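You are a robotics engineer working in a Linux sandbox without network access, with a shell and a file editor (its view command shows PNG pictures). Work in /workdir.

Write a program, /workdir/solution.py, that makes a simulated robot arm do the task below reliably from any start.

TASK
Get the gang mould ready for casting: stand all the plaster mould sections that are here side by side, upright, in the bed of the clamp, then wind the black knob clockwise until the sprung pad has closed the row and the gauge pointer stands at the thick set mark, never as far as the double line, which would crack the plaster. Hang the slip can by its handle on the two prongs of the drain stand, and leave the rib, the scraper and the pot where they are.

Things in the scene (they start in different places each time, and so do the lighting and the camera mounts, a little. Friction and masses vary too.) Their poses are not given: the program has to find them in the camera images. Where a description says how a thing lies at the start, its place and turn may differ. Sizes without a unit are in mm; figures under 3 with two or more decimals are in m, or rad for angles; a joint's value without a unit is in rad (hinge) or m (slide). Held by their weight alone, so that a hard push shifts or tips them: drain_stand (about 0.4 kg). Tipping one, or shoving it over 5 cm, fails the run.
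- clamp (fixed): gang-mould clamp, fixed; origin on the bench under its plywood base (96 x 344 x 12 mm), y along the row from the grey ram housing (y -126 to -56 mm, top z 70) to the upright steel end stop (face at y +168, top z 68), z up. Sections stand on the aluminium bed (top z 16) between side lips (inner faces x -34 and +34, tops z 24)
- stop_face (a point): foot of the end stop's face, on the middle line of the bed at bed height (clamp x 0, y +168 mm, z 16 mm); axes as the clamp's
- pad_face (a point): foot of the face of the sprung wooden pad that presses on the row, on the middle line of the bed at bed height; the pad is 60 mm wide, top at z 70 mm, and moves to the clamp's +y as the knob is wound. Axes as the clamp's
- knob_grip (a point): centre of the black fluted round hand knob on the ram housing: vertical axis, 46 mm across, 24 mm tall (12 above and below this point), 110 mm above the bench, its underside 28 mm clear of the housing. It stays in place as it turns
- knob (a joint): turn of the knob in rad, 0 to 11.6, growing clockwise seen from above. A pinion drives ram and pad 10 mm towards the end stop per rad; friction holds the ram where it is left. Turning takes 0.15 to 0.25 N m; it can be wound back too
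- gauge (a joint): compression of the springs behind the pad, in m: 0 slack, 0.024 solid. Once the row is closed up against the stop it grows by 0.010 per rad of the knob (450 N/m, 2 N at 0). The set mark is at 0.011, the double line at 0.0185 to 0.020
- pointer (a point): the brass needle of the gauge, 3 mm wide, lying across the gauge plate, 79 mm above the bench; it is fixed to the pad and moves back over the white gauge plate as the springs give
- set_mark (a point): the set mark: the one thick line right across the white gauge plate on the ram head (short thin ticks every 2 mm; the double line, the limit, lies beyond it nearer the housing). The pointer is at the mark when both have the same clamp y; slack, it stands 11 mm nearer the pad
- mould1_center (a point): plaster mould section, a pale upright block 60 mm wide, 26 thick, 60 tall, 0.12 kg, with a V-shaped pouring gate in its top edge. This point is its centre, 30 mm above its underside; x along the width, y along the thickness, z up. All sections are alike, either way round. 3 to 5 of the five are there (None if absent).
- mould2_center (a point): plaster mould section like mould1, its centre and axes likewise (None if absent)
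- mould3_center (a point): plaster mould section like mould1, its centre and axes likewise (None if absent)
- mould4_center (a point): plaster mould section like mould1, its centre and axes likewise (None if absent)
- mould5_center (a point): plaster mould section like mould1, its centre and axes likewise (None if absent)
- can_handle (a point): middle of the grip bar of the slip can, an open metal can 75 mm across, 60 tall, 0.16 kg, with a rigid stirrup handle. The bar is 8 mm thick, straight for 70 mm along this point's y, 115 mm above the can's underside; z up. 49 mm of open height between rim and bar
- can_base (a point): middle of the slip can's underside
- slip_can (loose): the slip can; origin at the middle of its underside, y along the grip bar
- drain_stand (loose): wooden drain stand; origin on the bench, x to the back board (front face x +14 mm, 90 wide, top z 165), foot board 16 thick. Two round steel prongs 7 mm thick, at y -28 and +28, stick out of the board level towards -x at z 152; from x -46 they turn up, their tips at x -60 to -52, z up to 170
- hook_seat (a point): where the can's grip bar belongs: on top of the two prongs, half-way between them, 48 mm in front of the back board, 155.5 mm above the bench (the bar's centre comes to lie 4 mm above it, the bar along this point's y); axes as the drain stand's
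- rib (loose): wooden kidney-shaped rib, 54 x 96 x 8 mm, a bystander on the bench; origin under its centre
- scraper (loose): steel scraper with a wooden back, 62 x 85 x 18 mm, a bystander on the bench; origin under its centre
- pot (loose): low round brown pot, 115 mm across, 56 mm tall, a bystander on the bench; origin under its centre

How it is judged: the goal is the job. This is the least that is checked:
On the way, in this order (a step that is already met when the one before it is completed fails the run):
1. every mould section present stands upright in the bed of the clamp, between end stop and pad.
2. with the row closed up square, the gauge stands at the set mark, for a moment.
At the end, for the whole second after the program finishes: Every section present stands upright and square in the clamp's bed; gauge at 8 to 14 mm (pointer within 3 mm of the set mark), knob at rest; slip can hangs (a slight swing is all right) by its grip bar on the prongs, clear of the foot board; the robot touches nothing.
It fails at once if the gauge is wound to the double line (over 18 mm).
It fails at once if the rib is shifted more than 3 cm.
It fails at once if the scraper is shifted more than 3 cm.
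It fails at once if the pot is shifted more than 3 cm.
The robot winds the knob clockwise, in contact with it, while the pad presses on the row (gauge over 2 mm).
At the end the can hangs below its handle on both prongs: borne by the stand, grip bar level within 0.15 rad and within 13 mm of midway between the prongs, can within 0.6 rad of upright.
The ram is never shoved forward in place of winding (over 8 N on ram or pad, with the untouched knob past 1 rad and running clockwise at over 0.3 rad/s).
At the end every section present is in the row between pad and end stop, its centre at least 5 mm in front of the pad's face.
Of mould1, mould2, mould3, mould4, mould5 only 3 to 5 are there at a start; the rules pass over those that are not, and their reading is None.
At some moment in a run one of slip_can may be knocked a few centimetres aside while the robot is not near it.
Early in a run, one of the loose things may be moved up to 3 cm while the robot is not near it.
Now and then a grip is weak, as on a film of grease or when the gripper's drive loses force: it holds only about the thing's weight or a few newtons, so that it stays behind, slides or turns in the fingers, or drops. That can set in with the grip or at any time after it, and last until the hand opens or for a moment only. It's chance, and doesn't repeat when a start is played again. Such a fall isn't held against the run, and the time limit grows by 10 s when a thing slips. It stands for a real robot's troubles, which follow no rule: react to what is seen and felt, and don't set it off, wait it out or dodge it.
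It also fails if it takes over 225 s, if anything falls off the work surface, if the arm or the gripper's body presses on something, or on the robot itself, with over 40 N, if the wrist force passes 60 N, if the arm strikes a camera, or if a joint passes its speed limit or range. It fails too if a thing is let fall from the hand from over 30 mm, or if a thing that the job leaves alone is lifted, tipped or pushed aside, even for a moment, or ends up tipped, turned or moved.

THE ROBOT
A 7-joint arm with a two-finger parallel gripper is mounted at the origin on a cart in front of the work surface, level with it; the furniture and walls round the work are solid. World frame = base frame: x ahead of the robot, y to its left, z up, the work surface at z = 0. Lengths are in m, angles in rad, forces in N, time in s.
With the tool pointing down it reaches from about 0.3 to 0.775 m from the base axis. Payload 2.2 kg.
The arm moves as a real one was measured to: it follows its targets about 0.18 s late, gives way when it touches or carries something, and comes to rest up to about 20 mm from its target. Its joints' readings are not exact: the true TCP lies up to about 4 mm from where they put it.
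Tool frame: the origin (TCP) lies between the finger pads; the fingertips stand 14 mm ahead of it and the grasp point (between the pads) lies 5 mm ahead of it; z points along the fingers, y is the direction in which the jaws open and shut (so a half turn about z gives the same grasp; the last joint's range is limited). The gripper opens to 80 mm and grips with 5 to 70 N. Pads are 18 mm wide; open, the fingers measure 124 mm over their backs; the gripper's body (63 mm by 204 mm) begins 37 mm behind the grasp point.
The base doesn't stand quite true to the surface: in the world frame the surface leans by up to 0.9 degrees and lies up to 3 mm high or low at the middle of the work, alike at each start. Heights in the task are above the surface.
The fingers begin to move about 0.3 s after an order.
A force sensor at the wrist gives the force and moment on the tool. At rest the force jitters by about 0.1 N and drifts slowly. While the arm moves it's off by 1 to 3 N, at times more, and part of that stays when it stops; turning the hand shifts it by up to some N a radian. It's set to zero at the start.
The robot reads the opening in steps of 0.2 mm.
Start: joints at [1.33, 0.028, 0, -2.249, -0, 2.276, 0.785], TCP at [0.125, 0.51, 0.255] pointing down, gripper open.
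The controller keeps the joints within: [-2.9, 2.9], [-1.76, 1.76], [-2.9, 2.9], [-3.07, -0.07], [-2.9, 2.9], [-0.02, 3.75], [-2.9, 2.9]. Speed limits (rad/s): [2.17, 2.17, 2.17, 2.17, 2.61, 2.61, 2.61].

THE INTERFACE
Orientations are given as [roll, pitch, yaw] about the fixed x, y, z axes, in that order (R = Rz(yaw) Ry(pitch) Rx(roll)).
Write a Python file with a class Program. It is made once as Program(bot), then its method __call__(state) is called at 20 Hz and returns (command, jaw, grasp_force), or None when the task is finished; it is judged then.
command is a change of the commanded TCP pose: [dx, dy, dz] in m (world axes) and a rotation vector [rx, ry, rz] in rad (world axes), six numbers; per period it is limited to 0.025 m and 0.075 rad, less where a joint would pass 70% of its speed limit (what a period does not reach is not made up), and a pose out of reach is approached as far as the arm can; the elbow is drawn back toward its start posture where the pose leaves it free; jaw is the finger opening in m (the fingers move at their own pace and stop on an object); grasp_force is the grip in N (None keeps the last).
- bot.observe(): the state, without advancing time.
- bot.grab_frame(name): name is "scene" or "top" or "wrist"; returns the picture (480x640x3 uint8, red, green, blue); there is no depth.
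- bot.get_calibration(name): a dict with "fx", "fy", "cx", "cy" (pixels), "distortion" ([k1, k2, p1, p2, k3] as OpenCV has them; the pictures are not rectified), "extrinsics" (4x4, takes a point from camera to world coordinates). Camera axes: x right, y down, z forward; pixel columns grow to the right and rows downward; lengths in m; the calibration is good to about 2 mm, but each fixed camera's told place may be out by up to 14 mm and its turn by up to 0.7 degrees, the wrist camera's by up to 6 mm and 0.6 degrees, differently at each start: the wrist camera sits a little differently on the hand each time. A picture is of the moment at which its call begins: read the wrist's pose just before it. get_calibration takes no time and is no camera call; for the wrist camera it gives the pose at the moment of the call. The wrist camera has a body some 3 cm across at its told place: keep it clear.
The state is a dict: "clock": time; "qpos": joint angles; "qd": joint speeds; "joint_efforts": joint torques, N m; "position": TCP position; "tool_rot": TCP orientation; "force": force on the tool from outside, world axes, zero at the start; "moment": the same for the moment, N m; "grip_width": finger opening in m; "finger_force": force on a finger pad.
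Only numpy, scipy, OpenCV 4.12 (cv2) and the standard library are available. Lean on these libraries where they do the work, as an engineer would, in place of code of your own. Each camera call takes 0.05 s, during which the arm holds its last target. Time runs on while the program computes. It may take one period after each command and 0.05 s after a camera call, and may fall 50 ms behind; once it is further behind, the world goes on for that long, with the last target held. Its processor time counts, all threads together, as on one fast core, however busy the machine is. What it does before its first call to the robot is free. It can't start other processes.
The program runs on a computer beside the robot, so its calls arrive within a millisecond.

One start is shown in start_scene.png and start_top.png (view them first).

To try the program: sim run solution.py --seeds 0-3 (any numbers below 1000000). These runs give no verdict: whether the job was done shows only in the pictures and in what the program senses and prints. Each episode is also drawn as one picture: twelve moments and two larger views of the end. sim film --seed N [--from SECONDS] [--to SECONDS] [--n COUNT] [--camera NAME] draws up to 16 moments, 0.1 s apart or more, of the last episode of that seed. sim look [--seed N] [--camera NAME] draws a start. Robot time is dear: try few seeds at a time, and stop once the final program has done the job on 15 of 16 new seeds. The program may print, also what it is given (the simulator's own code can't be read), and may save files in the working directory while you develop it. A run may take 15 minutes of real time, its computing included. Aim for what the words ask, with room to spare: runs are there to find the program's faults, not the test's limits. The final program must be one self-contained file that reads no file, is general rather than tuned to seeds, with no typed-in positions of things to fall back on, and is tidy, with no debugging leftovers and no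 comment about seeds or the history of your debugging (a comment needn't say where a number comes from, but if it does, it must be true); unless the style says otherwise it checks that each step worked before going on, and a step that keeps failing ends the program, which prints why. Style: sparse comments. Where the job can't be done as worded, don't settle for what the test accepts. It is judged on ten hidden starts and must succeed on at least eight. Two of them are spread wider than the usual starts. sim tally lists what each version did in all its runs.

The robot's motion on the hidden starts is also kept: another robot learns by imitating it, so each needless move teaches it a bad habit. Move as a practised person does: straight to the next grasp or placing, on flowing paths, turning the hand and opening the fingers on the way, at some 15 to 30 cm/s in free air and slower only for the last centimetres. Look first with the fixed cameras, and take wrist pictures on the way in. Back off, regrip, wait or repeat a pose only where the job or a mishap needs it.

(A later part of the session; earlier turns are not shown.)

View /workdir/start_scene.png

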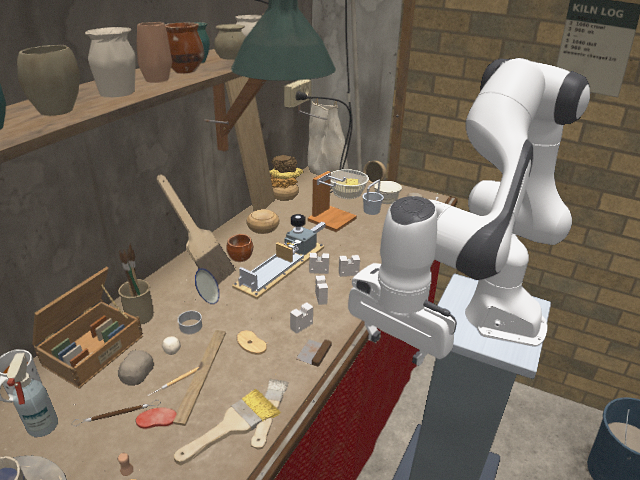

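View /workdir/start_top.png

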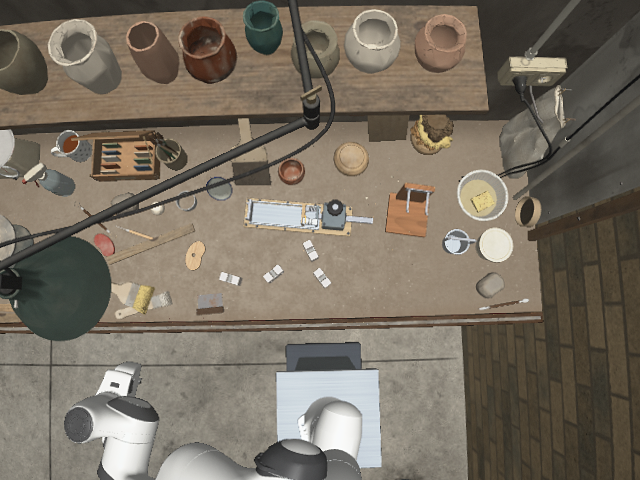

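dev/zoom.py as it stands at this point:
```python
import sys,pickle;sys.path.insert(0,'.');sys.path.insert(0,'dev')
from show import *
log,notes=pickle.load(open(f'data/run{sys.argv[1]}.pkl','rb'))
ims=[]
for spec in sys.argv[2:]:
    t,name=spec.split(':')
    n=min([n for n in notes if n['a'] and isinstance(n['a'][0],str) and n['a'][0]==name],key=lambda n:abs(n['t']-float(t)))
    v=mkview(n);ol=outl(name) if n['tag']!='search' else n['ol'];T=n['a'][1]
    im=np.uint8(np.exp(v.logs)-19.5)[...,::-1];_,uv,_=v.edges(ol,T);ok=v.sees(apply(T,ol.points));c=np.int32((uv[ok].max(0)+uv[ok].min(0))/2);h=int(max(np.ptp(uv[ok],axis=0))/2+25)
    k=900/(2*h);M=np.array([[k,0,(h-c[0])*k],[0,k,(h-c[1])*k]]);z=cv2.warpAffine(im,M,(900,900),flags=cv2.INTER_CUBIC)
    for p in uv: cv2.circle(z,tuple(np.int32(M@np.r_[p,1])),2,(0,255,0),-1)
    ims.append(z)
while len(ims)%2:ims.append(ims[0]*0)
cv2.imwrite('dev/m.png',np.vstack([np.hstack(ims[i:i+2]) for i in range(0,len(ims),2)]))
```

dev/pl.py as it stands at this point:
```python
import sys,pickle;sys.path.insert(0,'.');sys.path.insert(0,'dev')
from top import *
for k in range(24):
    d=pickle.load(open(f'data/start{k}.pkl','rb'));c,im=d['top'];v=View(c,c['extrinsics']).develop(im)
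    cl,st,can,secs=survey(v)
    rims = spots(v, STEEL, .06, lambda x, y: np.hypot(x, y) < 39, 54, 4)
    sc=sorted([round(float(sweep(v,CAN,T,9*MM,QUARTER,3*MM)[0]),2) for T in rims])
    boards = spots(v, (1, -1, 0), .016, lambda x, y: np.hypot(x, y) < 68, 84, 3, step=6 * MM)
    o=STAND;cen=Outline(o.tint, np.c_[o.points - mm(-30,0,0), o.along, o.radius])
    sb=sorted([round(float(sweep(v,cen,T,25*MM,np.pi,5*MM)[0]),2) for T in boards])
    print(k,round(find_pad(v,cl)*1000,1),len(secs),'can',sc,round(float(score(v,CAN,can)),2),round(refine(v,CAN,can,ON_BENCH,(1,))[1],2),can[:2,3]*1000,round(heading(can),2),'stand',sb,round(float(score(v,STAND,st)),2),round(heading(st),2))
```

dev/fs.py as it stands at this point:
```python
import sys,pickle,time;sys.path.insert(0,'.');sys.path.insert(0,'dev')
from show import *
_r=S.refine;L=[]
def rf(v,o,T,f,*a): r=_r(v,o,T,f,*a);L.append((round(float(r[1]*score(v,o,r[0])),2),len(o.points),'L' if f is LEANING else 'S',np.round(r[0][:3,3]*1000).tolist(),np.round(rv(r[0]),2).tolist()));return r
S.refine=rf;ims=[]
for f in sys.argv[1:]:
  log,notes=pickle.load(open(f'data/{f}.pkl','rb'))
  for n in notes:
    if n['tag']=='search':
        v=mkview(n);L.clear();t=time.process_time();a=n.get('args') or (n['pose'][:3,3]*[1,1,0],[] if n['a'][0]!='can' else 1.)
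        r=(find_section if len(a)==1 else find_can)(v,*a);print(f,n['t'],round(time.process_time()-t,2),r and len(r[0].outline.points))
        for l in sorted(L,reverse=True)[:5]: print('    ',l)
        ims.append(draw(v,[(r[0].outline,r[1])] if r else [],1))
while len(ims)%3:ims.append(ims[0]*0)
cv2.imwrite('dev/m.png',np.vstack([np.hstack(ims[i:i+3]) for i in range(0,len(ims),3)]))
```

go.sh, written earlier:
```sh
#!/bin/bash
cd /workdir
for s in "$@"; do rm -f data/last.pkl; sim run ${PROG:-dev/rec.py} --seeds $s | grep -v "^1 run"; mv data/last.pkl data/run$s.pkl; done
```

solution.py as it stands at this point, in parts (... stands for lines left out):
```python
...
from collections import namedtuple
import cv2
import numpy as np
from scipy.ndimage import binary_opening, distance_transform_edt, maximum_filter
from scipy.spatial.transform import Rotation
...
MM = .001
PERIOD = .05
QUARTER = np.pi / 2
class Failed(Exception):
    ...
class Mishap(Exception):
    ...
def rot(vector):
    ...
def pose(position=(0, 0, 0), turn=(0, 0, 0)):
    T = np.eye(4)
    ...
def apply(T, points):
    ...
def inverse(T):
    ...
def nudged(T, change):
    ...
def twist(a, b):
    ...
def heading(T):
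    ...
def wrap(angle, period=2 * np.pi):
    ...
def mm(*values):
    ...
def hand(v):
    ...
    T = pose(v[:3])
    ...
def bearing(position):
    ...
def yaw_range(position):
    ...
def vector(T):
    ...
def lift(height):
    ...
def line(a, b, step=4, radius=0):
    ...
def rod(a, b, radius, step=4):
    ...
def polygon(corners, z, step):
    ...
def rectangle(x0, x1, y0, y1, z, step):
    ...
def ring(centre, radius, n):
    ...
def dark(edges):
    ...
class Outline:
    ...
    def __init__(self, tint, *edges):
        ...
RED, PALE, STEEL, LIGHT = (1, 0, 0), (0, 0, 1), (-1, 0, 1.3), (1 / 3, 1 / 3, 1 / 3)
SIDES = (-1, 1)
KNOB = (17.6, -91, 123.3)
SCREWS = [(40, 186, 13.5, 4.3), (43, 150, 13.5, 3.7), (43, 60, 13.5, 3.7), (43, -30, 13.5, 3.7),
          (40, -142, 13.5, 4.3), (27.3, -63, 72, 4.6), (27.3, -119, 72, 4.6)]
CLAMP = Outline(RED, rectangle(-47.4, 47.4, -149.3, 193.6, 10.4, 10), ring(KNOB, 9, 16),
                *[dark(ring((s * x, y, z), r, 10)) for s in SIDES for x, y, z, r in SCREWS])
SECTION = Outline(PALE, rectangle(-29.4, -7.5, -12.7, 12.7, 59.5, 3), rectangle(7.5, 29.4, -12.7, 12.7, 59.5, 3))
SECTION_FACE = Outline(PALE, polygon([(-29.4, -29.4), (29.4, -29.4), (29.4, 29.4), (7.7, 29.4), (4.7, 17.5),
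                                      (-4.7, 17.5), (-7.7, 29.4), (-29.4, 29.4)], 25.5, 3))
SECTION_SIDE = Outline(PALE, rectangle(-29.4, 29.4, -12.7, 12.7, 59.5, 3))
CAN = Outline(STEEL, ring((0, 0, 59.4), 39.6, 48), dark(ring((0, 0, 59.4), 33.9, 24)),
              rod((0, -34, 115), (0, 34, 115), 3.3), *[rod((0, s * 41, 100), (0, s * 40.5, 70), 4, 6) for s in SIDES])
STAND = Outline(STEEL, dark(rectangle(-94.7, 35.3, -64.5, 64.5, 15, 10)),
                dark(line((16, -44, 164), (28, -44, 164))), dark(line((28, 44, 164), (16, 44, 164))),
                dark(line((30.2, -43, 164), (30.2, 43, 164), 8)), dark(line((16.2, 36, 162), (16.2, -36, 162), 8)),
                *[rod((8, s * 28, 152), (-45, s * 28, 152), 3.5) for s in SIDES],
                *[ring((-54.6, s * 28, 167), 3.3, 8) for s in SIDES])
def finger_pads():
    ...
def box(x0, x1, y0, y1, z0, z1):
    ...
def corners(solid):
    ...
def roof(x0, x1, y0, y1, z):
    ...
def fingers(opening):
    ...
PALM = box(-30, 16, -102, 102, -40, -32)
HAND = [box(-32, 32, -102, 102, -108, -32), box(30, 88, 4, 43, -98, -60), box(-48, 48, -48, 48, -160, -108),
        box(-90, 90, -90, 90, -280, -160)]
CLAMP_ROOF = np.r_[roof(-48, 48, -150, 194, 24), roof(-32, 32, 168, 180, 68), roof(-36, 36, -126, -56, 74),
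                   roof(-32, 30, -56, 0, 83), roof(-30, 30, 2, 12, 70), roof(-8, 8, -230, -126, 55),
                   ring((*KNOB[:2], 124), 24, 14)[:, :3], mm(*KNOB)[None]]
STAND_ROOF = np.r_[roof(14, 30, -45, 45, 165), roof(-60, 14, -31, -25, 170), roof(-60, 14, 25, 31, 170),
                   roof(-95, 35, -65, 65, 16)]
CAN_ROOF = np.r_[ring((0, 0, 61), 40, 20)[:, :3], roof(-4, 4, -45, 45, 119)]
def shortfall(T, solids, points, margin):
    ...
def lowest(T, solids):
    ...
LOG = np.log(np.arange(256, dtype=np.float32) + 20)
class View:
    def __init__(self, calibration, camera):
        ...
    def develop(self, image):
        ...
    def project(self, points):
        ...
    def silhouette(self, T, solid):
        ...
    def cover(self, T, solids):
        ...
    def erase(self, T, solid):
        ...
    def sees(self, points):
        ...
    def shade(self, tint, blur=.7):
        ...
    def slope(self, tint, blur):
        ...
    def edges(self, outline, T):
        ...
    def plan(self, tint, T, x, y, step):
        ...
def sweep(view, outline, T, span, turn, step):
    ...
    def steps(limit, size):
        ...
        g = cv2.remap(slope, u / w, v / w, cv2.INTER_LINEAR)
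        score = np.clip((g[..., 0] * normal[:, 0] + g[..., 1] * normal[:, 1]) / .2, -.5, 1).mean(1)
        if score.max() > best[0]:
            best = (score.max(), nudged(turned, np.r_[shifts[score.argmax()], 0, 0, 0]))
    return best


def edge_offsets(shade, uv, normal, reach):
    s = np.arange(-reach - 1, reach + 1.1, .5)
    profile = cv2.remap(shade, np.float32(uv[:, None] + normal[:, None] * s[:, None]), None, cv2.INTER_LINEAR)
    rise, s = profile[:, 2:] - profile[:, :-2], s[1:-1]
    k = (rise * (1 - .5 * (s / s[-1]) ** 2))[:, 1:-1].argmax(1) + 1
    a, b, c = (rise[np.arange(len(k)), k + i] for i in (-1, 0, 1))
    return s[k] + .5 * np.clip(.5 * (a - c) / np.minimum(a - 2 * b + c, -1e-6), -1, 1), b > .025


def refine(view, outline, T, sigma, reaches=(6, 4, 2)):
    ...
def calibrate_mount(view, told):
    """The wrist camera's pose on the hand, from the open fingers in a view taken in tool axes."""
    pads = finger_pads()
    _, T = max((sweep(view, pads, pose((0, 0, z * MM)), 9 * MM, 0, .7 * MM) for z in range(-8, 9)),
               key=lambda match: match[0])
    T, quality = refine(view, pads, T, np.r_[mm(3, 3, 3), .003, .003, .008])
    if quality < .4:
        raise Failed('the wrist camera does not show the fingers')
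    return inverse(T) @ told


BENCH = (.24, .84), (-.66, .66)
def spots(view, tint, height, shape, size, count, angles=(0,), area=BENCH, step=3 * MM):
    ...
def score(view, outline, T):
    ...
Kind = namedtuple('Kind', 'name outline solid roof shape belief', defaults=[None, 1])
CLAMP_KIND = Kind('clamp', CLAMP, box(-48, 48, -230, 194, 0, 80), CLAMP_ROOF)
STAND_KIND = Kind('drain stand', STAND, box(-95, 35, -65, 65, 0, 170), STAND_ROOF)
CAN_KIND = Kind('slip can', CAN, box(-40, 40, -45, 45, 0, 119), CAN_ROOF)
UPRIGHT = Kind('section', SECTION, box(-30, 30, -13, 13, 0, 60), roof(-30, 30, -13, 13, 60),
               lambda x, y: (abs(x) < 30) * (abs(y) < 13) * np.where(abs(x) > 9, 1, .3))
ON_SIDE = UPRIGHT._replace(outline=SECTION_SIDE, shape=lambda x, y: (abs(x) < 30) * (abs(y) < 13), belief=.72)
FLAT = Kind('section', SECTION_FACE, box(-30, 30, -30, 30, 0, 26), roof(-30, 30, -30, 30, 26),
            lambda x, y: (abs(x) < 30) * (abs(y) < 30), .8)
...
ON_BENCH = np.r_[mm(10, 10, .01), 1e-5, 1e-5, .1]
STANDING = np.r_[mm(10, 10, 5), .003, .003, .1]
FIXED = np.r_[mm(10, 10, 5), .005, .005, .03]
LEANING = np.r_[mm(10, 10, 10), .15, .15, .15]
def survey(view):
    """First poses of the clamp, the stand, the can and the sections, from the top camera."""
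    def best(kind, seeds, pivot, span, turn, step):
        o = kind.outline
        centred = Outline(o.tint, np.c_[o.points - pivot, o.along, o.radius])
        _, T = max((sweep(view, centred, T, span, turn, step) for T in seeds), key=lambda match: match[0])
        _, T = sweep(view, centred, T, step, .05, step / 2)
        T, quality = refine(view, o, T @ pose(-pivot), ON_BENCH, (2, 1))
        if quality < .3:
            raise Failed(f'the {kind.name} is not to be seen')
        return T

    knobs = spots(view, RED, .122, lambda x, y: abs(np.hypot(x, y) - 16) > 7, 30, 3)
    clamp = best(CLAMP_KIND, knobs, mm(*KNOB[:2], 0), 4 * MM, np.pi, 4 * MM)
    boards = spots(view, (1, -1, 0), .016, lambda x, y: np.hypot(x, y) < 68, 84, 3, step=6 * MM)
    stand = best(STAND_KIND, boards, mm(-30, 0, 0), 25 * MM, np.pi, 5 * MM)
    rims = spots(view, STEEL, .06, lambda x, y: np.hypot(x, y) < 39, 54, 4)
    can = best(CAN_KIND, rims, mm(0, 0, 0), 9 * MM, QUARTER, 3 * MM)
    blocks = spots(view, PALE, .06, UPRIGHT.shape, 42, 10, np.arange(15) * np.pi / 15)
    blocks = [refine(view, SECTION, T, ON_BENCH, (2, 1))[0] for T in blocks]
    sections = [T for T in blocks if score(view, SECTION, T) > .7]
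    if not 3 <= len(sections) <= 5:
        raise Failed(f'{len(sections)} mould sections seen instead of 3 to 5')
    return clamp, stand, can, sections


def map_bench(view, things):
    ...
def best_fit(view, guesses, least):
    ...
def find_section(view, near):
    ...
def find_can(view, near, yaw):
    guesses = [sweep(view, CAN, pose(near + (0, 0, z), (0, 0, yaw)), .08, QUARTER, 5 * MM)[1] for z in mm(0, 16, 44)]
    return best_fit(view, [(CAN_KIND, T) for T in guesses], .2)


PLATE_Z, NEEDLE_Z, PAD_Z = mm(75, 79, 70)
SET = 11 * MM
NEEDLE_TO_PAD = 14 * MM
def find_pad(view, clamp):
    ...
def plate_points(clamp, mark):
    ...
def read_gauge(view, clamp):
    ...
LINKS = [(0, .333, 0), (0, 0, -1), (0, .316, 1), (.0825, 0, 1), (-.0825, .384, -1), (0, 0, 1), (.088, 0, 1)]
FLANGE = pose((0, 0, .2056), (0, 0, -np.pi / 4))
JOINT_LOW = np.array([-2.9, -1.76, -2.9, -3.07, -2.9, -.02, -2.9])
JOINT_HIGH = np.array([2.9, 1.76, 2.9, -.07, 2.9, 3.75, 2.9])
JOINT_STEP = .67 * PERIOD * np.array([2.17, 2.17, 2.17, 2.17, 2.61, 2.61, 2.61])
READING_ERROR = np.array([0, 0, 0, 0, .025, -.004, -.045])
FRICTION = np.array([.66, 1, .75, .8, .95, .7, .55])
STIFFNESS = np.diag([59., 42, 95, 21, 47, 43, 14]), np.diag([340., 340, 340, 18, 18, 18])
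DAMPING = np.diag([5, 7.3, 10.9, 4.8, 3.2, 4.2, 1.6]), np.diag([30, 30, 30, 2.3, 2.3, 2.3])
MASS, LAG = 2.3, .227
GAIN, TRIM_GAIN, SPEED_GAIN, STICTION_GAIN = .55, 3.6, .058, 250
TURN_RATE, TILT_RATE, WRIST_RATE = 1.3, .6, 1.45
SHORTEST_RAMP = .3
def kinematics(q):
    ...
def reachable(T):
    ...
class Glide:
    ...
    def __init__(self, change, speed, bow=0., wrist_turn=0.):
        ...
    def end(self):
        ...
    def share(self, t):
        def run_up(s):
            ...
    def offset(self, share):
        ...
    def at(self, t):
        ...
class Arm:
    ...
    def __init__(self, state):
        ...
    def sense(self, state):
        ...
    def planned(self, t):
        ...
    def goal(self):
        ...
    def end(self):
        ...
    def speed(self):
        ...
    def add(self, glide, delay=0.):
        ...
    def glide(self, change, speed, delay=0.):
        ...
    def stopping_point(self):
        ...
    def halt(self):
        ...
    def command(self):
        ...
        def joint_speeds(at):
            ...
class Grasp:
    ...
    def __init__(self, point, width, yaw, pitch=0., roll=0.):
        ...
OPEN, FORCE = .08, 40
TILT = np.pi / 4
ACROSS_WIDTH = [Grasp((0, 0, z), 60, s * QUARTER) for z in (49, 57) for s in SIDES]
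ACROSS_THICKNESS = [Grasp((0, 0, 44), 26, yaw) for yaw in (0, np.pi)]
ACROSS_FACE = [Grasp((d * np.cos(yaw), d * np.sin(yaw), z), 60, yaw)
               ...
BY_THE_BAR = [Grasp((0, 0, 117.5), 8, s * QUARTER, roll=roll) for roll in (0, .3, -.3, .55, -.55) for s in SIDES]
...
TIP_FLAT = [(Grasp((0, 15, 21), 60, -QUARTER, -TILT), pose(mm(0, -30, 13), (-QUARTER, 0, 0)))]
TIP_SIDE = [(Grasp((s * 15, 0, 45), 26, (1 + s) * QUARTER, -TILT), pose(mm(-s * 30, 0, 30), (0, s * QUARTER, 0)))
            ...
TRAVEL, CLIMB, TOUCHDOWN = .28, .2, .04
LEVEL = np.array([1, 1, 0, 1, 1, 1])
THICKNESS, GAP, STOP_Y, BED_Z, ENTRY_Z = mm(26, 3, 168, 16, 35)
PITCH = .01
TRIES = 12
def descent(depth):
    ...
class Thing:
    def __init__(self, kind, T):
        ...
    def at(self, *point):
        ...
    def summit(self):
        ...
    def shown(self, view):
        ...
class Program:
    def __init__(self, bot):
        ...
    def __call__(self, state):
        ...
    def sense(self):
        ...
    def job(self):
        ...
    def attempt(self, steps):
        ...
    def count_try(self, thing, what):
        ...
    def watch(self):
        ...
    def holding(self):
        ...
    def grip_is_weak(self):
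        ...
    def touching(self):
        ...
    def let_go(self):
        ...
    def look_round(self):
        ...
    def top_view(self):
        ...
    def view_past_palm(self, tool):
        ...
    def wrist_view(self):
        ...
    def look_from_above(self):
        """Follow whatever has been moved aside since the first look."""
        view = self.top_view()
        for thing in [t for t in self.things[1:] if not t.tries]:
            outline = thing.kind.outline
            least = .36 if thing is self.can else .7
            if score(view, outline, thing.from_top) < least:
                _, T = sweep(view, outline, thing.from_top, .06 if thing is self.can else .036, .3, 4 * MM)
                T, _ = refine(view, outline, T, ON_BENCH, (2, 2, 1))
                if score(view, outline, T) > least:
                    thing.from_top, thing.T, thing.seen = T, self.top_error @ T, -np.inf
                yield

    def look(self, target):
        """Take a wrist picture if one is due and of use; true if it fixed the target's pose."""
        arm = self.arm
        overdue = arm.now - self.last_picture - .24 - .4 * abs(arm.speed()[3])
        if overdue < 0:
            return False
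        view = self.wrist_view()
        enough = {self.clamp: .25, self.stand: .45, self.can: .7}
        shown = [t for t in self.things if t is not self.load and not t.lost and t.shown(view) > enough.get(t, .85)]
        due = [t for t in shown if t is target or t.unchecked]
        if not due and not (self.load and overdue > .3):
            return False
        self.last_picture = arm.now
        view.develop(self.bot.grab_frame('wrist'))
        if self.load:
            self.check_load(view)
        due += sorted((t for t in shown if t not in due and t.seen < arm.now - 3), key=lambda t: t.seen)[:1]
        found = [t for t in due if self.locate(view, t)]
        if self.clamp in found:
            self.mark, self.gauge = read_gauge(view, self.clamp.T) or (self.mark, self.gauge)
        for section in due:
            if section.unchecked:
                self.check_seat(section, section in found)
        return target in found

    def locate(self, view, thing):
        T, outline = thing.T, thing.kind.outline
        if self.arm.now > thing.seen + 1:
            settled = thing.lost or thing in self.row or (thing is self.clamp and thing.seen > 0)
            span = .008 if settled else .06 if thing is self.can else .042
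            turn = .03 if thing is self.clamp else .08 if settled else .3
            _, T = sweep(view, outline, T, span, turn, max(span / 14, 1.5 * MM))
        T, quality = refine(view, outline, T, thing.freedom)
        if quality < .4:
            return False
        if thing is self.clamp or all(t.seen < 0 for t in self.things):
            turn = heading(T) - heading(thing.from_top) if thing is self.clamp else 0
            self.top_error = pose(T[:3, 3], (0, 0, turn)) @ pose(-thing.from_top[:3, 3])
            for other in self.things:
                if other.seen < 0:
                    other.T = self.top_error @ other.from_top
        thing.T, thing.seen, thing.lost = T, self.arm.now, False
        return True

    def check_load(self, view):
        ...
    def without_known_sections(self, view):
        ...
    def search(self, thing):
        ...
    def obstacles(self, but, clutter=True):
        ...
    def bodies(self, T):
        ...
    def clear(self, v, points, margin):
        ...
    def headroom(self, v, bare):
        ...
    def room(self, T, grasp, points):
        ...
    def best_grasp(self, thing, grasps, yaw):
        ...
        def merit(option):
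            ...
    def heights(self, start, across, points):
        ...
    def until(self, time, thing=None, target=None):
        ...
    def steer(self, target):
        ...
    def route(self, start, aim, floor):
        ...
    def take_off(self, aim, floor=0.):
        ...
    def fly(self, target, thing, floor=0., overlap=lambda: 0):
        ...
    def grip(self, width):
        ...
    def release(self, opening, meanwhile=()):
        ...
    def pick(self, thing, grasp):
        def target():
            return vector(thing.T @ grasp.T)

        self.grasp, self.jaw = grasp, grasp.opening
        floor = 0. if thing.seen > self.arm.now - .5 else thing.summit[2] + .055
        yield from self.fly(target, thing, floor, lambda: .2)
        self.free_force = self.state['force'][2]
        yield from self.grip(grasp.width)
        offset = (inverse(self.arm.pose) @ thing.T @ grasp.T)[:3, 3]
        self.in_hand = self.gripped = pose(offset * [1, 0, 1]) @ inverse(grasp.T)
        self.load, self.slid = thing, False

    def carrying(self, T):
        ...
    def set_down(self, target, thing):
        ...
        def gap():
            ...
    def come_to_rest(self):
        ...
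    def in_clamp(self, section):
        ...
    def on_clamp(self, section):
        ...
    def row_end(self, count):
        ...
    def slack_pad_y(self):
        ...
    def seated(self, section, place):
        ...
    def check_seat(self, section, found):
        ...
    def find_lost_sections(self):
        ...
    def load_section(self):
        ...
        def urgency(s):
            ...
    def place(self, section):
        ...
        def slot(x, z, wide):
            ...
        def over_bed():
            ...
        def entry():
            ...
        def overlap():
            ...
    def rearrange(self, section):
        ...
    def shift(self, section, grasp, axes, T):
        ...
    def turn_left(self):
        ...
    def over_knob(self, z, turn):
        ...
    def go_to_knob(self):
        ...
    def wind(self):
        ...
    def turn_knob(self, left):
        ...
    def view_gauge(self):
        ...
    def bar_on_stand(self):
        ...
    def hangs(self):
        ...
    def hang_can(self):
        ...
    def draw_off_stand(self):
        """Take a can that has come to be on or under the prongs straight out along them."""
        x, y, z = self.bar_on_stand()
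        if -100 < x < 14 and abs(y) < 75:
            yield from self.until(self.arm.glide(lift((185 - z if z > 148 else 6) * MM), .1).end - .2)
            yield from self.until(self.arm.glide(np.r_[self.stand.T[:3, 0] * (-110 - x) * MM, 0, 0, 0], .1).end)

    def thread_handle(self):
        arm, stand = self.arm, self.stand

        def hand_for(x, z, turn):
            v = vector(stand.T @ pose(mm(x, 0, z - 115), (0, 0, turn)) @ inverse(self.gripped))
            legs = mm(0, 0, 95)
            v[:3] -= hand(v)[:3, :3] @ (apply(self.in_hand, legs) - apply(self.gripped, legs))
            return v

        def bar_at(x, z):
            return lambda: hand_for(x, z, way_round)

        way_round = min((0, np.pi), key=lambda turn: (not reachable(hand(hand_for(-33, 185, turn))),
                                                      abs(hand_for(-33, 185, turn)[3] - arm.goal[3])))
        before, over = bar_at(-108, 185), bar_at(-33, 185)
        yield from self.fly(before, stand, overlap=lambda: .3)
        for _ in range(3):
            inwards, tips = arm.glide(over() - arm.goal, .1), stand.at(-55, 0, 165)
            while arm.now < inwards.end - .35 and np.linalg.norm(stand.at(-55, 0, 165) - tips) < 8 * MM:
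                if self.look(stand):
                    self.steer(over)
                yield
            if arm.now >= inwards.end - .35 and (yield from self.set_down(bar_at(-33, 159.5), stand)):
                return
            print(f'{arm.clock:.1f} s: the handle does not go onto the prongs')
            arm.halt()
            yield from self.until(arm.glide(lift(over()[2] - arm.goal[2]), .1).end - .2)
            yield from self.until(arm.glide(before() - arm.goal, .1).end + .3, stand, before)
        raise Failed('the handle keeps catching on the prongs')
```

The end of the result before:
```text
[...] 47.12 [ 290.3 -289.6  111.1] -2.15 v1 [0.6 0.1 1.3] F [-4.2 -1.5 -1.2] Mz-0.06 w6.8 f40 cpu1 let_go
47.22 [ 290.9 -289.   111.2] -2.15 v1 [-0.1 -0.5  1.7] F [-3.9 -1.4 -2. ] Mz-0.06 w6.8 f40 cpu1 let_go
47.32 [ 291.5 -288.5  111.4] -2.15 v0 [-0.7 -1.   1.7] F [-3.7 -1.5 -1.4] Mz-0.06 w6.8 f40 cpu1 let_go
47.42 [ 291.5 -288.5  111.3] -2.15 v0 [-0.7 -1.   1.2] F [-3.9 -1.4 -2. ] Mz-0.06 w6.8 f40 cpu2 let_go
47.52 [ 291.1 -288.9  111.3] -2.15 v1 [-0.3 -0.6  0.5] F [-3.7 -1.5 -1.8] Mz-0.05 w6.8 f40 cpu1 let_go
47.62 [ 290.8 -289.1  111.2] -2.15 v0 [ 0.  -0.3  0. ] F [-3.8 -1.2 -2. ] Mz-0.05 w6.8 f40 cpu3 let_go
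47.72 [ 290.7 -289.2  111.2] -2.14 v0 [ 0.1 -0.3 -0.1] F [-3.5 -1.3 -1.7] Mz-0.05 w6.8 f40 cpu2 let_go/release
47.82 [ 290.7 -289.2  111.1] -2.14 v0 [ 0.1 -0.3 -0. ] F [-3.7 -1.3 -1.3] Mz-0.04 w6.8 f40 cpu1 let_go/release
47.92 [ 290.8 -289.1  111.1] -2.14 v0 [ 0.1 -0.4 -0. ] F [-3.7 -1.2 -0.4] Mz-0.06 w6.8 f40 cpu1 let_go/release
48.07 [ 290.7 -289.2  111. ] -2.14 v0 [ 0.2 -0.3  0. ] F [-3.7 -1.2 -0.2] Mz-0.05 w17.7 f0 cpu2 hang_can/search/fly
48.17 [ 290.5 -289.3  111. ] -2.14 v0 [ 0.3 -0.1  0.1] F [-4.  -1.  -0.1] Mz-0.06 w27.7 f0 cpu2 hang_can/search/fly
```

```bash
cd /workdir && python3 - <<'E'
import pickle,sys,numpy as np
sys.path.insert(0,'.')
np.set_printoptions(precision=3,suppress=True,linewidth=200)
log,n=pickle.load(open('data/run7.pkl','rb'))
for l in log:
    if 49.2<l['st']['clock']<51: print(round(l['st']['clock'],2),l['pose'][:3,3]*1000,l['plan'],(l['err'][:3]*1000).round(1),l['cmd']*1000)
E
python3 dev/zoom.py 7 45.5:can 46.87:can 47.97:can 50.87:can
```

View /workdir/dev/m.png

```text
49.37 [ 305.963 -262.367  210.226] [ 0.308 -0.263  0.207 -2.146  0.     0.   ] [ 1.6 -0.9 -2.8] [ 0.318 -1.034 -0.569  1.83  -0.747 -0.125]
49.47 [ 305.975 -262.36   210.237] [ 0.307 -0.264  0.206 -2.146  0.     0.001] [ 1.6 -0.9 -2.8] [ 0.812 -0.125 -1.157  2.177  0.032  1.197]
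49.52 [ 305.861 -262.517  210.252] [ 0.307 -0.265  0.202 -2.146  0.001  0.002] [ 1.7 -0.7 -2.8] [ 0.858 -1.777 -5.756  0.586 -5.511  6.464]
49.57 [ 305.713 -262.741  210.28 ] [ 0.305 -0.266  0.195 -2.145  0.003  0.004] [ 1.9 -0.5 -2.8] [-2.852 -1.566 -9.08   9.162 -5.761 16.03 ]
49.62 [ 305.561 -262.926  210.253] [ 0.304 -0.269  0.186 -2.144  0.005  0.008] [ 2.  -0.3 -2.8] [-2.419 -1.104 -8.92   8.458 -5.638 -2.263]
49.67 [ 305.265 -263.007  209.704] [ 0.302 -0.272  0.174 -2.143  0.008  0.012] [ 2.3 -0.2 -2.3] [ -0.758  -2.774 -10.254   3.812  -6.166   0.005]
49.72 [ 304.78  -263.245  208.041] [ 0.3   -0.276  0.161 -2.141  0.012  0.017] [ 2.7 -0.2 -1.3] [ -1.19   -3.216 -11.615   0.513  -6.095   3.305]
49.82 [ 304.362 -265.924  199.926] [ 0.297 -0.279  0.148 -2.14   0.015  0.022] [1.9 0.7 0.1] [ -3.026  -2.637 -13.253  -0.638  -1.075   2.447]
49.87 [ 304.146 -268.234  192.923] [ 0.295 -0.282  0.136 -2.139  0.018  0.026] [1.1 1.4 0.9] [ -1.537  -3.601 -12.391  -2.703  -7.449   2.581]
49.92 [ 303.182 -270.599  184.802] [ 0.294 -0.285  0.126 -2.138  0.02   0.029] [0.7 1.6 0.9] [ -1.231  -3.67  -12.609  -3.206 -12.671   3.344]
49.97 [ 301.949 -273.097  176.026] [ 0.292 -0.287  0.119 -2.137  0.022  0.032] [ 0.2  1.5 -0.1] [-1.648 -2.378 -9.861 -0.796 -7.159  2.02 ]
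50.02 [ 300.772 -275.882  166.381] [ 0.292 -0.288  0.116 -2.137  0.023  0.033] [-0.5  1.4 -1.2] [-2.005 -1.163 -6.329 -0.161 -1.611  1.006]
50.07 [ 299.691 -278.895  155.849] [ 0.291 -0.288  0.114 -2.137  0.023  0.034] [-1.4  1.4 -2. ] [-1.614 -0.046 -2.627 -0.341  0.872 -0.07 ]
50.12 [ 298.203 -281.849  144.687] [ 0.291 -0.288  0.114 -2.136  0.023  0.034] [-1.9  1.2 -2.7] [-0.721  0.416 -0.068 -0.91  -2.78  -0.569]
50.17 [ 296.008 -284.468  133.596] [ 0.291 -0.288  0.114 -2.136  0.023  0.034] [-1.6  0.9 -2.5] [-0.065  0.827  1.267 -0.171 -5.673 -1.057]
50.22 [ 293.399 -286.523  123.551] [ 0.291 -0.288  0.114 -2.136  0.023  0.034] [-0.4  0.7 -0.8] [ 0.188  0.506  1.35   0.222 -4.451  0.12 ]
50.27 [ 290.912 -287.841  115.456] [ 0.291 -0.288  0.114 -2.136  0.023  0.034] [1.1 0.6 1.9] [ 0.267  0.272  1.193 -0.317 -1.264  1.33 ]
50.32 [ 289.095 -288.565  109.894] [ 0.291 -0.288  0.114 -2.136  0.023  0.034] [2.5 0.6 4.8] [ 0.184  0.451  1.35  -0.602  0.827  1.461]
50.37 [ 288.16  -288.932  106.962] [ 0.291 -0.288  0.114 -2.136  0.023  0.034] [3.3 0.8 6.9] [0.074 0.607 0.404 0.136 1.349 0.58 ]
50.42 [ 287.941 -289.089  106.272] [ 0.291 -0.288  0.114 -2.136  0.023  0.034] [3.5 0.9 7.5] [-0.297  0.669 -0.692  1.623  0.791 -0.294]
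50.47 [ 288.13  -289.213  106.668] [ 0.291 -0.288  0.114 -2.136  0.023  0.034] [3.3 1.  7.1] [0.02  0.747 0.212 2.846 0.196 1.306]
50.52 [ 288.522 -289.289  107.261] [ 0.291 -0.288  0.114 -2.136  0.023  0.034] [2.9 1.1 6.5] [-0.109  0.321  0.302  1.779  0.303 -0.536]
50.57 [ 289.012 -289.24   107.826] [ 0.291 -0.288  0.114 -2.136  0.023  0.034] [2.4 1.1 6. ] [ 0.006  0.141  0.663  1.228 -0.25  -0.441]
50.62 [ 289.528 -289.057  108.254] [ 0.291 -0.288  0.114 -2.136  0.023  0.034] [1.9 0.9 5.5] [-0.233  0.196  0.677  1.435  0.087 -0.335]
50.67 [ 290.007 -288.813  108.56 ] [ 0.291 -0.288  0.114 -2.136  0.023  0.034] [1.4 0.6 5.2] [-0.119  0.153  0.823  0.95  -0.133  0.267]
50.72 [ 290.411 -288.606  108.819] [ 0.291 -0.288  0.114 -2.136  0.023  0.034] [1.  0.4 5. ] [-0.185  0.309  0.733  1.211  0.189  0.54 ]
50.77 [ 290.648 -288.451  108.935] [ 0.291 -0.288  0.114 -2.136  0.023  0.034] [0.8 0.3 4.8] [ 0.101  0.275  1.354  0.15  -1.085  0.904]
50.82 [ 290.741 -288.349  108.928] [ 0.291 -0.288  0.114 -2.136  0.023  0.034] [0.7 0.2 4.9] [-0.023  0.347  1.184  0.773 -0.643  0.253]
50.92 [ 290.799 -288.353  109.009] [ 0.291 -0.288  0.115 -2.136  0.023  0.034] [0.6 0.2 4.8] [-0.205  0.409  0.953  1.145  0.303 -0.715]
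50.97 [ 290.885 -288.42   109.276] [ 0.291 -0.288  0.118 -2.136  0.023  0.034] [0.5 0.2 4.5] [-0.506  1.05   4.186 -0.877  1.033 -2.67 ]
```

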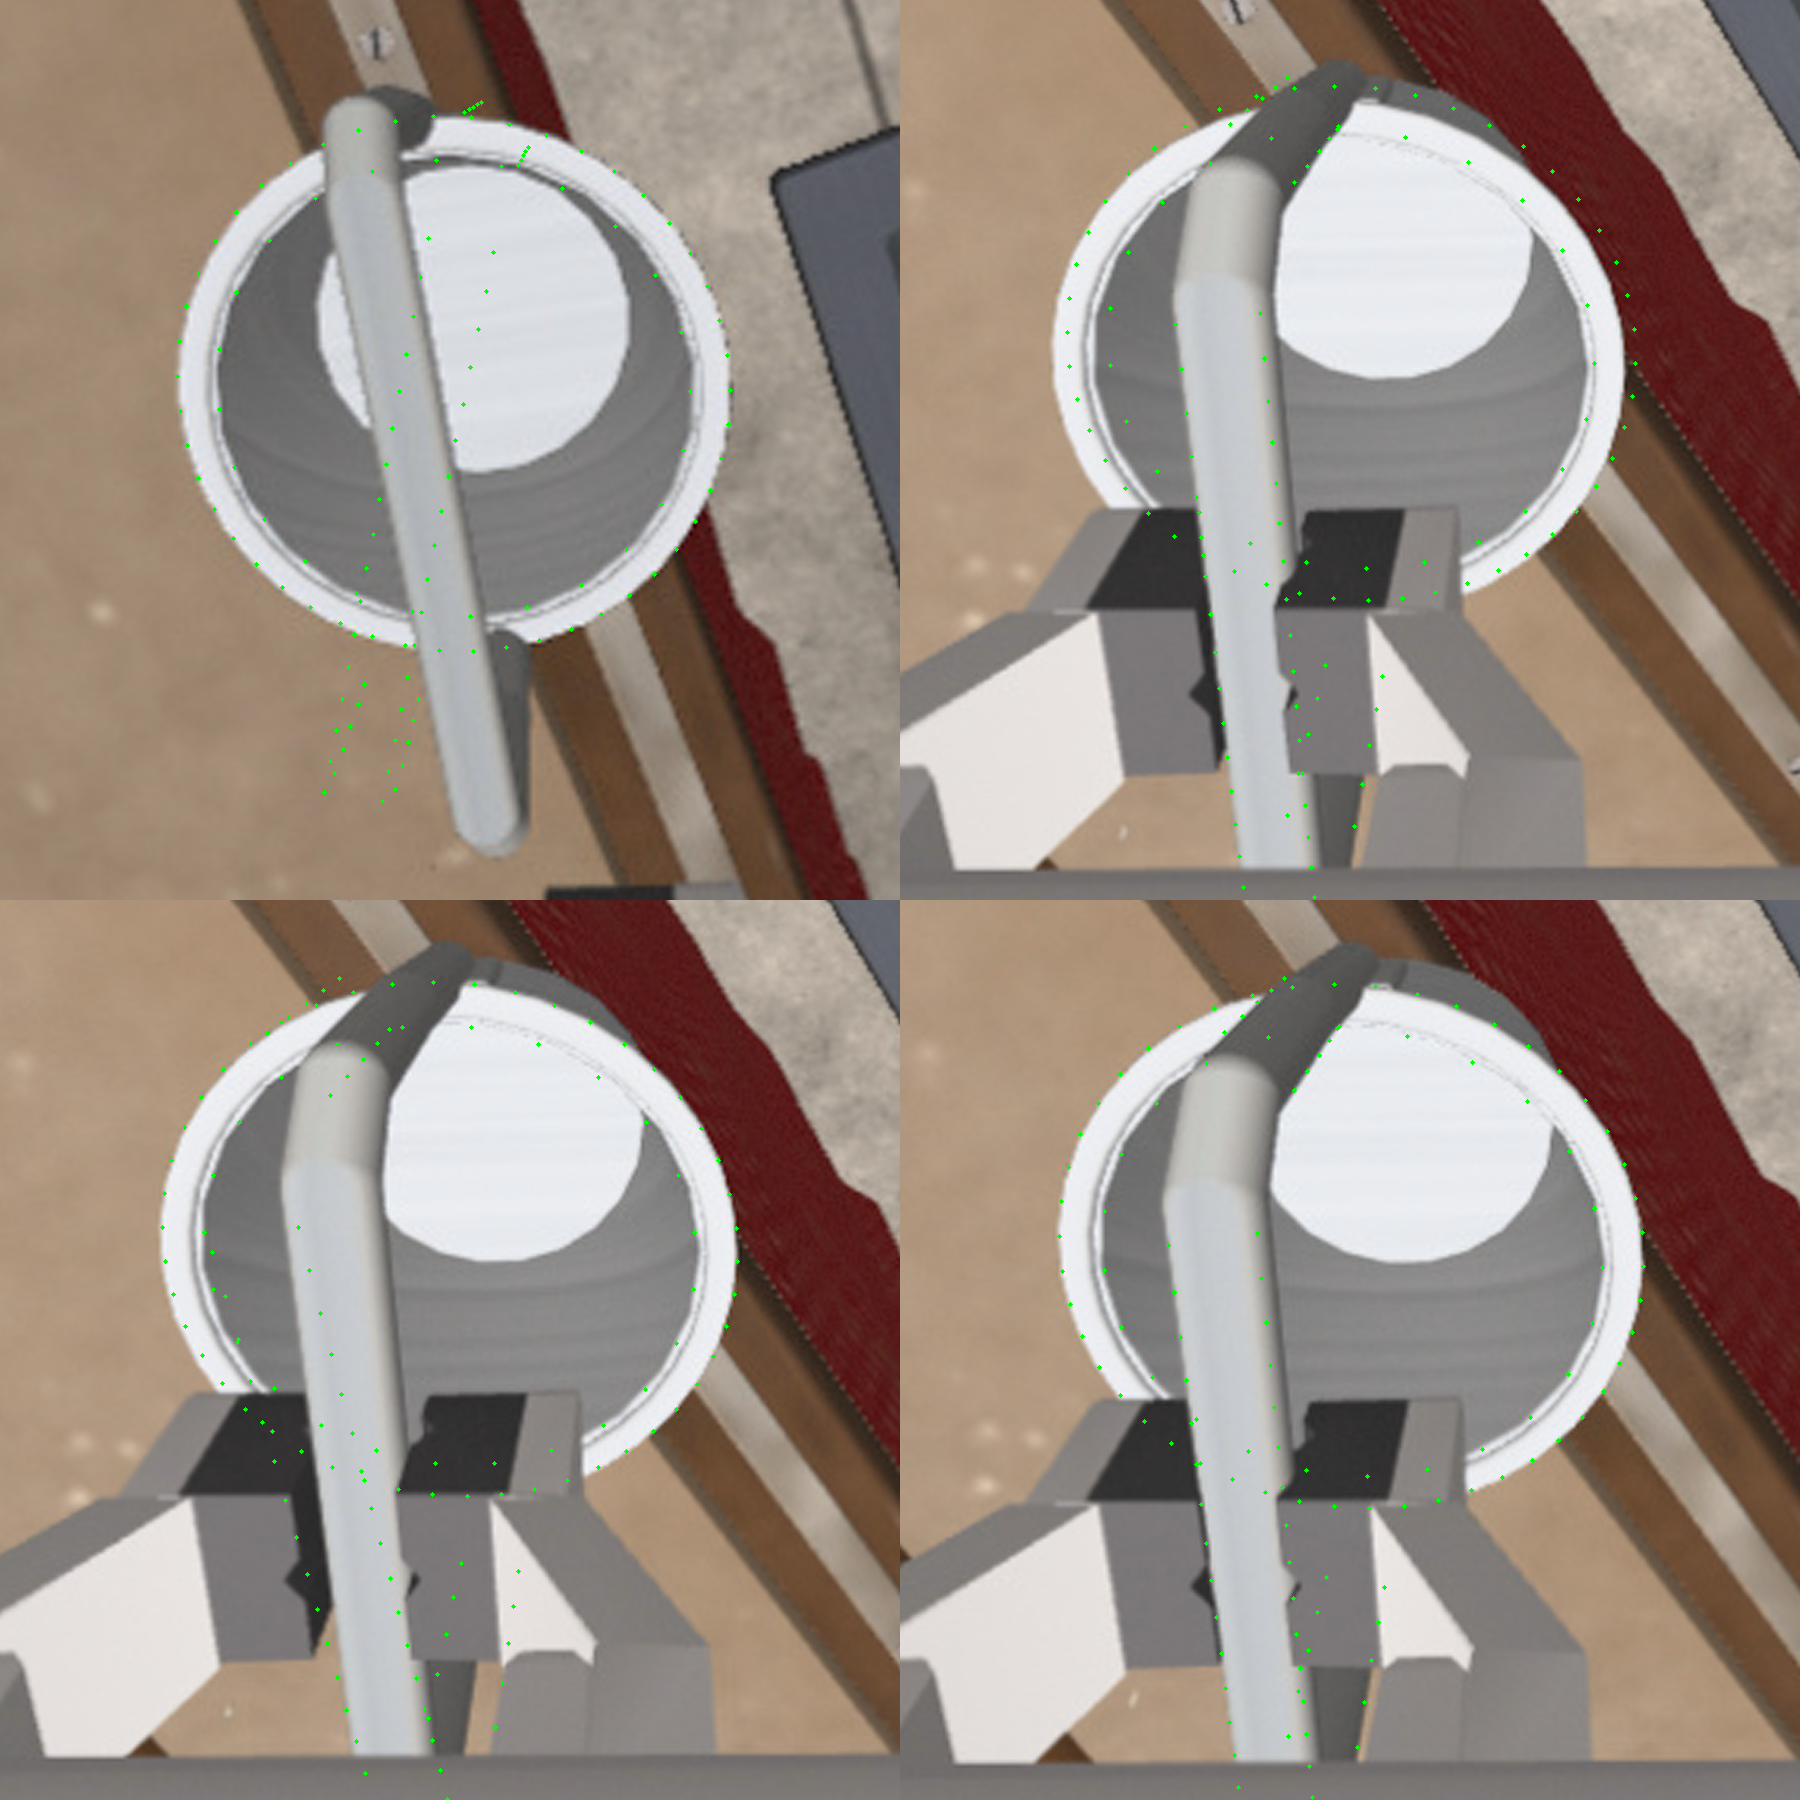

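```bash
cd /workdir && python3 - <<'E'
exec(open('dev/ed.py').read())
rep('''def edge_offsets(''','''def home_in(view, outline, T, span, turn, step):
    """A coarse sweep, then a finer one about its best match."""
    _, T = sweep(view, outline, T, span, turn, step)
    return sweep(view, outline, T, step, min(turn, 5 * step / outline.extent), step / 2)


def edge_offsets(''')
rep('''        _, T = max((sweep(view, centred, T, span, turn, step) for T in seeds), key=lambda match: match[0])
        _, T = sweep(view, centred, T, step, .05, step / 2)
''','''        _, T = max((home_in(view, centred, T, span, turn, step) for T in guesses), key=lambda match: match[0])
''')
rep("def best(kind, seeds,","def best(kind, guesses,")
rep('''    guesses = [sweep(view, CAN, pose(near + (0, 0, z), (0, 0, yaw)), .08, QUARTER, 5 * MM)[1] for z in mm(0, 16, 44)]
    return best_fit(view, [(CAN_KIND, T) for T in guesses], .2)''','''    guesses = [home_in(view, CAN, pose(near + (0, 0, z), (0, 0, yaw)), .1, QUARTER, 5 * MM) for z in mm(0, 16, 44)]
    return best_fit(view, [(CAN_KIND, T) for _, T in guesses], .24)''')
rep('''            least = .36 if thing is self.can else .7
''','''            least = .38 if thing is self.can else .7
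''')
rep("_, T = sweep(view, outline, thing.from_top, .06 if thing is self.can else .036, .3, 4 * MM)","_, T = home_in(view, outline, thing.from_top, *self.leeway(thing), 4 * MM)")
between("    def locate(self","        if quality < .4:",'''    def leeway(self, thing):
        """How far a thing may have been shifted and turned since it was last seen."""
        if thing is self.clamp:
            return .008 if thing.seen > 0 else .03, .03
        if thing.lost or thing in self.row:
            return .008, .08
        return (.08, QUARTER) if thing is self.can else (.042, .3)

    def locate(self, view, thing):
        T, outline = thing.T, thing.kind.outline
        if self.arm.now > thing.seen + 1:
            span, turn = self.leeway(thing)
            _, T = home_in(view, outline, T, span, turn, max(span / 14, 2 * MM))
        T, quality = refine(view, outline, T, thing.freedom)
''')
rep("self.stand: .45","self.stand: .35")
rep("floor = 0. if thing.seen > self.arm.now - .5 else thing.summit[2] + .055","""floor = thing.summit[2] + .055
        if thing.seen > self.arm.now - .5:
            floor = min(floor, self.arm.goal[2])""")
between("        way_round = min(",None,'''        def merit(turn):
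            poses = [hand_for(x, z, turn) for x, z in ((-80, 147), (-33, 159.5))]
            fits = all(self.room(hand(v), self.grasp, apply(stand.T, STAND_ROOF)) > 0 for v in poses)
            return fits, -abs(poses[0][3] - arm.goal[3])

        way_round = max((0, np.pi), key=merit)
        low, before, over = bar_at(-80, 147), bar_at(-80, 185), bar_at(-33, 185)
        yield from self.fly(bar_at(-115, 147), stand, overlap=lambda: .4)
        yield from self.until(arm.glide(low() - arm.goal, .12).end - .4, stand, low)
        for retry in range(3):
            yield from self.until(arm.glide(lift(over()[2] - arm.goal[2]), .12).end - .3)
            if retry:
                yield from self.until(arm.glide(before() - arm.goal, .1).end + .3, stand, before)
            inwards, tips = arm.glide(over() - arm.goal, .08), stand.at(-55, 0, 165)
            while arm.now < inwards.end - .35 and np.linalg.norm(stand.at(-55, 0, 165) - tips) < 10 * MM:
                if self.look(stand):
                    self.steer(over)
                yield
            if arm.now >= inwards.end - .35 and (yield from self.set_down(bar_at(-33, 159.5), stand)):
                return
            print(f'{arm.clock:.1f} s: the handle does not go onto the prongs')
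            arm.halt()
        raise Failed('the handle keeps catching on the prongs')
''')
rep('''    def thread_handle(self):
''','''    def thread_handle(self):
        """Bring the can in low over the foot board, then lift its bar over the prongs' tips and onto them."""
''')
save()
E
python3 dev/pl.py | cut -c1-20 | tr '\n' ';'; echo; echo '[[4,"s",-110],[5,"s",-85],[6,"s",-70]]' > dev/plan.json; PROG=dev/drop.py dev/go.sh 7;  python3 dev/fs.py run7;python3 dev/show.py 7 notes 36 90 | grep -v 'clamp\|None'
```

View /workdir/dev/m.png

```text
0 11.5 5 can [0.07, ;1 8.5 4 can [0.06, 0;2 9.0 5 can [0.05, 0;3 4.0 5 can [0.08, 0;4 9.5 4 can [0.11, 0;5 3.0 5 can [0.14, 0;6 10.0 5 can [0.06, ;7 5.5 3 can [0.08, 0;8 12.5 4 can [0.18, ;9 10.0 4 can [0.09, ;10 7.5 3 can [0.05, ;11 4.0 5 can [0.07, ;12 5.5 5 can [0.07, ;13 3.0 3 can [0.06, ;14 10.0 5 can [0.07,;15 8.5 3 can [0.08, ;16 10.0 5 can [0.07,;17 6.5 5 can [0.17, ;18 13.0 3 can [0.06,;19 5.5 3 can [0.14, ;20 6.5 3 can [0.08, ;21 10.0 3 can [0.08,;22 7.5 3 can [0.12, ;23 10.5 5 can [0.07,;
seed 7: ran (48.87 s, 0.67 s of it while the program computed)
  peaks (forces smoothed over 0.04 s; joint_speed as a share of its limit): {'wrist_N': 7.54, 'joint_speed': 0.56}
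  printed:
    44.5 inject s -110
    45.4 s: the slip can slipped out
    Stopped: the can stands where it cannot be gripped
seed 7 drawn, picture: /workdir/pics/film_40_7.png
run7 47.2583 0.23 126
     (0.51, 126, 'L', [471.0, -239.0, 15.0], [-0.0, -0.01, 0.01])
     (0.47, 126, 'S', [470.0, -239.0, 15.0], [-0.0, -0.0, 0.01])
     (0.13, 126, 'L', [511.0, -281.0, 45.0], [-0.05, -0.03, 1.48])
     (0.1, 126, 'S', [506.0, -284.0, 41.0], [-0.0, -0.0, 1.49])
     (0.04, 126, 'S', [513.0, -282.0, -0.0], [-0.0, -0.0, 1.52])
37.79 locate s2 [588.7 192.8  12.3] [-11.8  -6.   50.8] 0.68 tcp [579.3   3.3 217.4] 
37.79 gauge [76. 11.]
39.39 locate can [ 291.2 -288.2   -5.3] [    0.1    -0.1 -1104.5] 0.5 tcp [ 376.5 -201.6  205.3] 
40.14 locate can [ 290.9 -289.1   -2.4] [    0.3    -0.2 -1187.2] 0.45 tcp [ 290.  -286.9  167.5] 
40.59 locate can [ 290.7 -289.2   -2.8] [    0.5    -0.2 -1141.9] 0.37 tcp [ 291.5 -289.7  137.8] 
41.61 held can [  0.7  -1.1 114.8] [-3119.9     6.3 -1570.7] 0.37 tcp [ 291.  -289.7  111.5] 
42.76 held can [ -0.3  -1.2 115.2] [-3115.1     6.1 -1570.7] 0.42 tcp [ 338.3 -276.1  177.8] 
43.26 held can [ -0.3  -1.4 115.1] [-3112.1     7.8 -1570.7] 0.43 tcp [ 410.1 -253.   177.1] 
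43.26 locate stand [ 543.3 -259.1   -1.5] [ -0.1  -0.  -85.1] 0.56 tcp [ 410.1 -253.   177.1] 
43.56 held can [ -1.3  -2.5 115.1] [-3102.8    17.1 -1570.6] 0.6 tcp [ 427.1 -246.4  175.7] 
43.56 locate stand [ 541.7 -258.8   -1.8] [ -1.   -0.7 -84.6] 0.52 tcp [ 427.1 -246.4  175.7] 
43.86 held can [ -1.6  -2.5 115.1] [-3097.2    17.9 -1570.5] 0.64 tcp [ 427.5 -245.6  174.7] 
43.86 locate stand [ 541.7 -258.9   -1.7] [ -1.6  -1.2 -85.6] 0.54 tcp [ 427.5 -245.6  174.7] 
44.16 held can [ -1.8  -2.6 115.1] [-3094.3    18.6 -1570.4] 0.63 tcp [ 428.  -246.1  161.9] 
44.16 locate stand [ 542.1 -258.9   -1.9] [ -1.7  -1.2 -85.1] 0.54 tcp [ 428.  -246.1  161.9] 
44.66 held can [ -2.   -2.6 115.2] [-3092.6    18.6 -1570.4] 0.6 tcp [ 446.  -248.8  149.3] 
44.66 locate stand [ 542.9 -259.1   -1.6] [ -1.6  -1.4 -85.2] 0.52 tcp [ 446.  -248.8  149.3] 
44.96 held can [ -1.2  -1.6 141.2] [-3096.8    19.1 -1570.5] 0.25 tcp [ 463.2 -249.9  169.6] 
44.96 locate stand [ 542.1 -259.1   -1.4] [ -1.2  -2.1 -88.5] 0.53 tcp [ 463.2 -249.9  169.6] 
45.26 held can [  0.   -3.6 125.6] [-3094.6    13.7 -1570.5] 0.13 tcp [ 467.4 -249.7  186.9] 
45.26 locate stand [ 542.  -259.1   -1.2] [ -0.9  -2.7 -89.2] 0.65 tcp [ 467.4 -249.7  186.9] 
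45.81 locate can [ 473.5 -247.8   68.8] [  49.5  -23.4 -194.8] 0.13 tcp [ 498.8 -252.   182.8] 
47.26 search slip can126 [ 470.3 -239.4   14.9] [-0.  -1.1 12.5] 0.77 tcp [ 479.6 -217.1  206.6]
```

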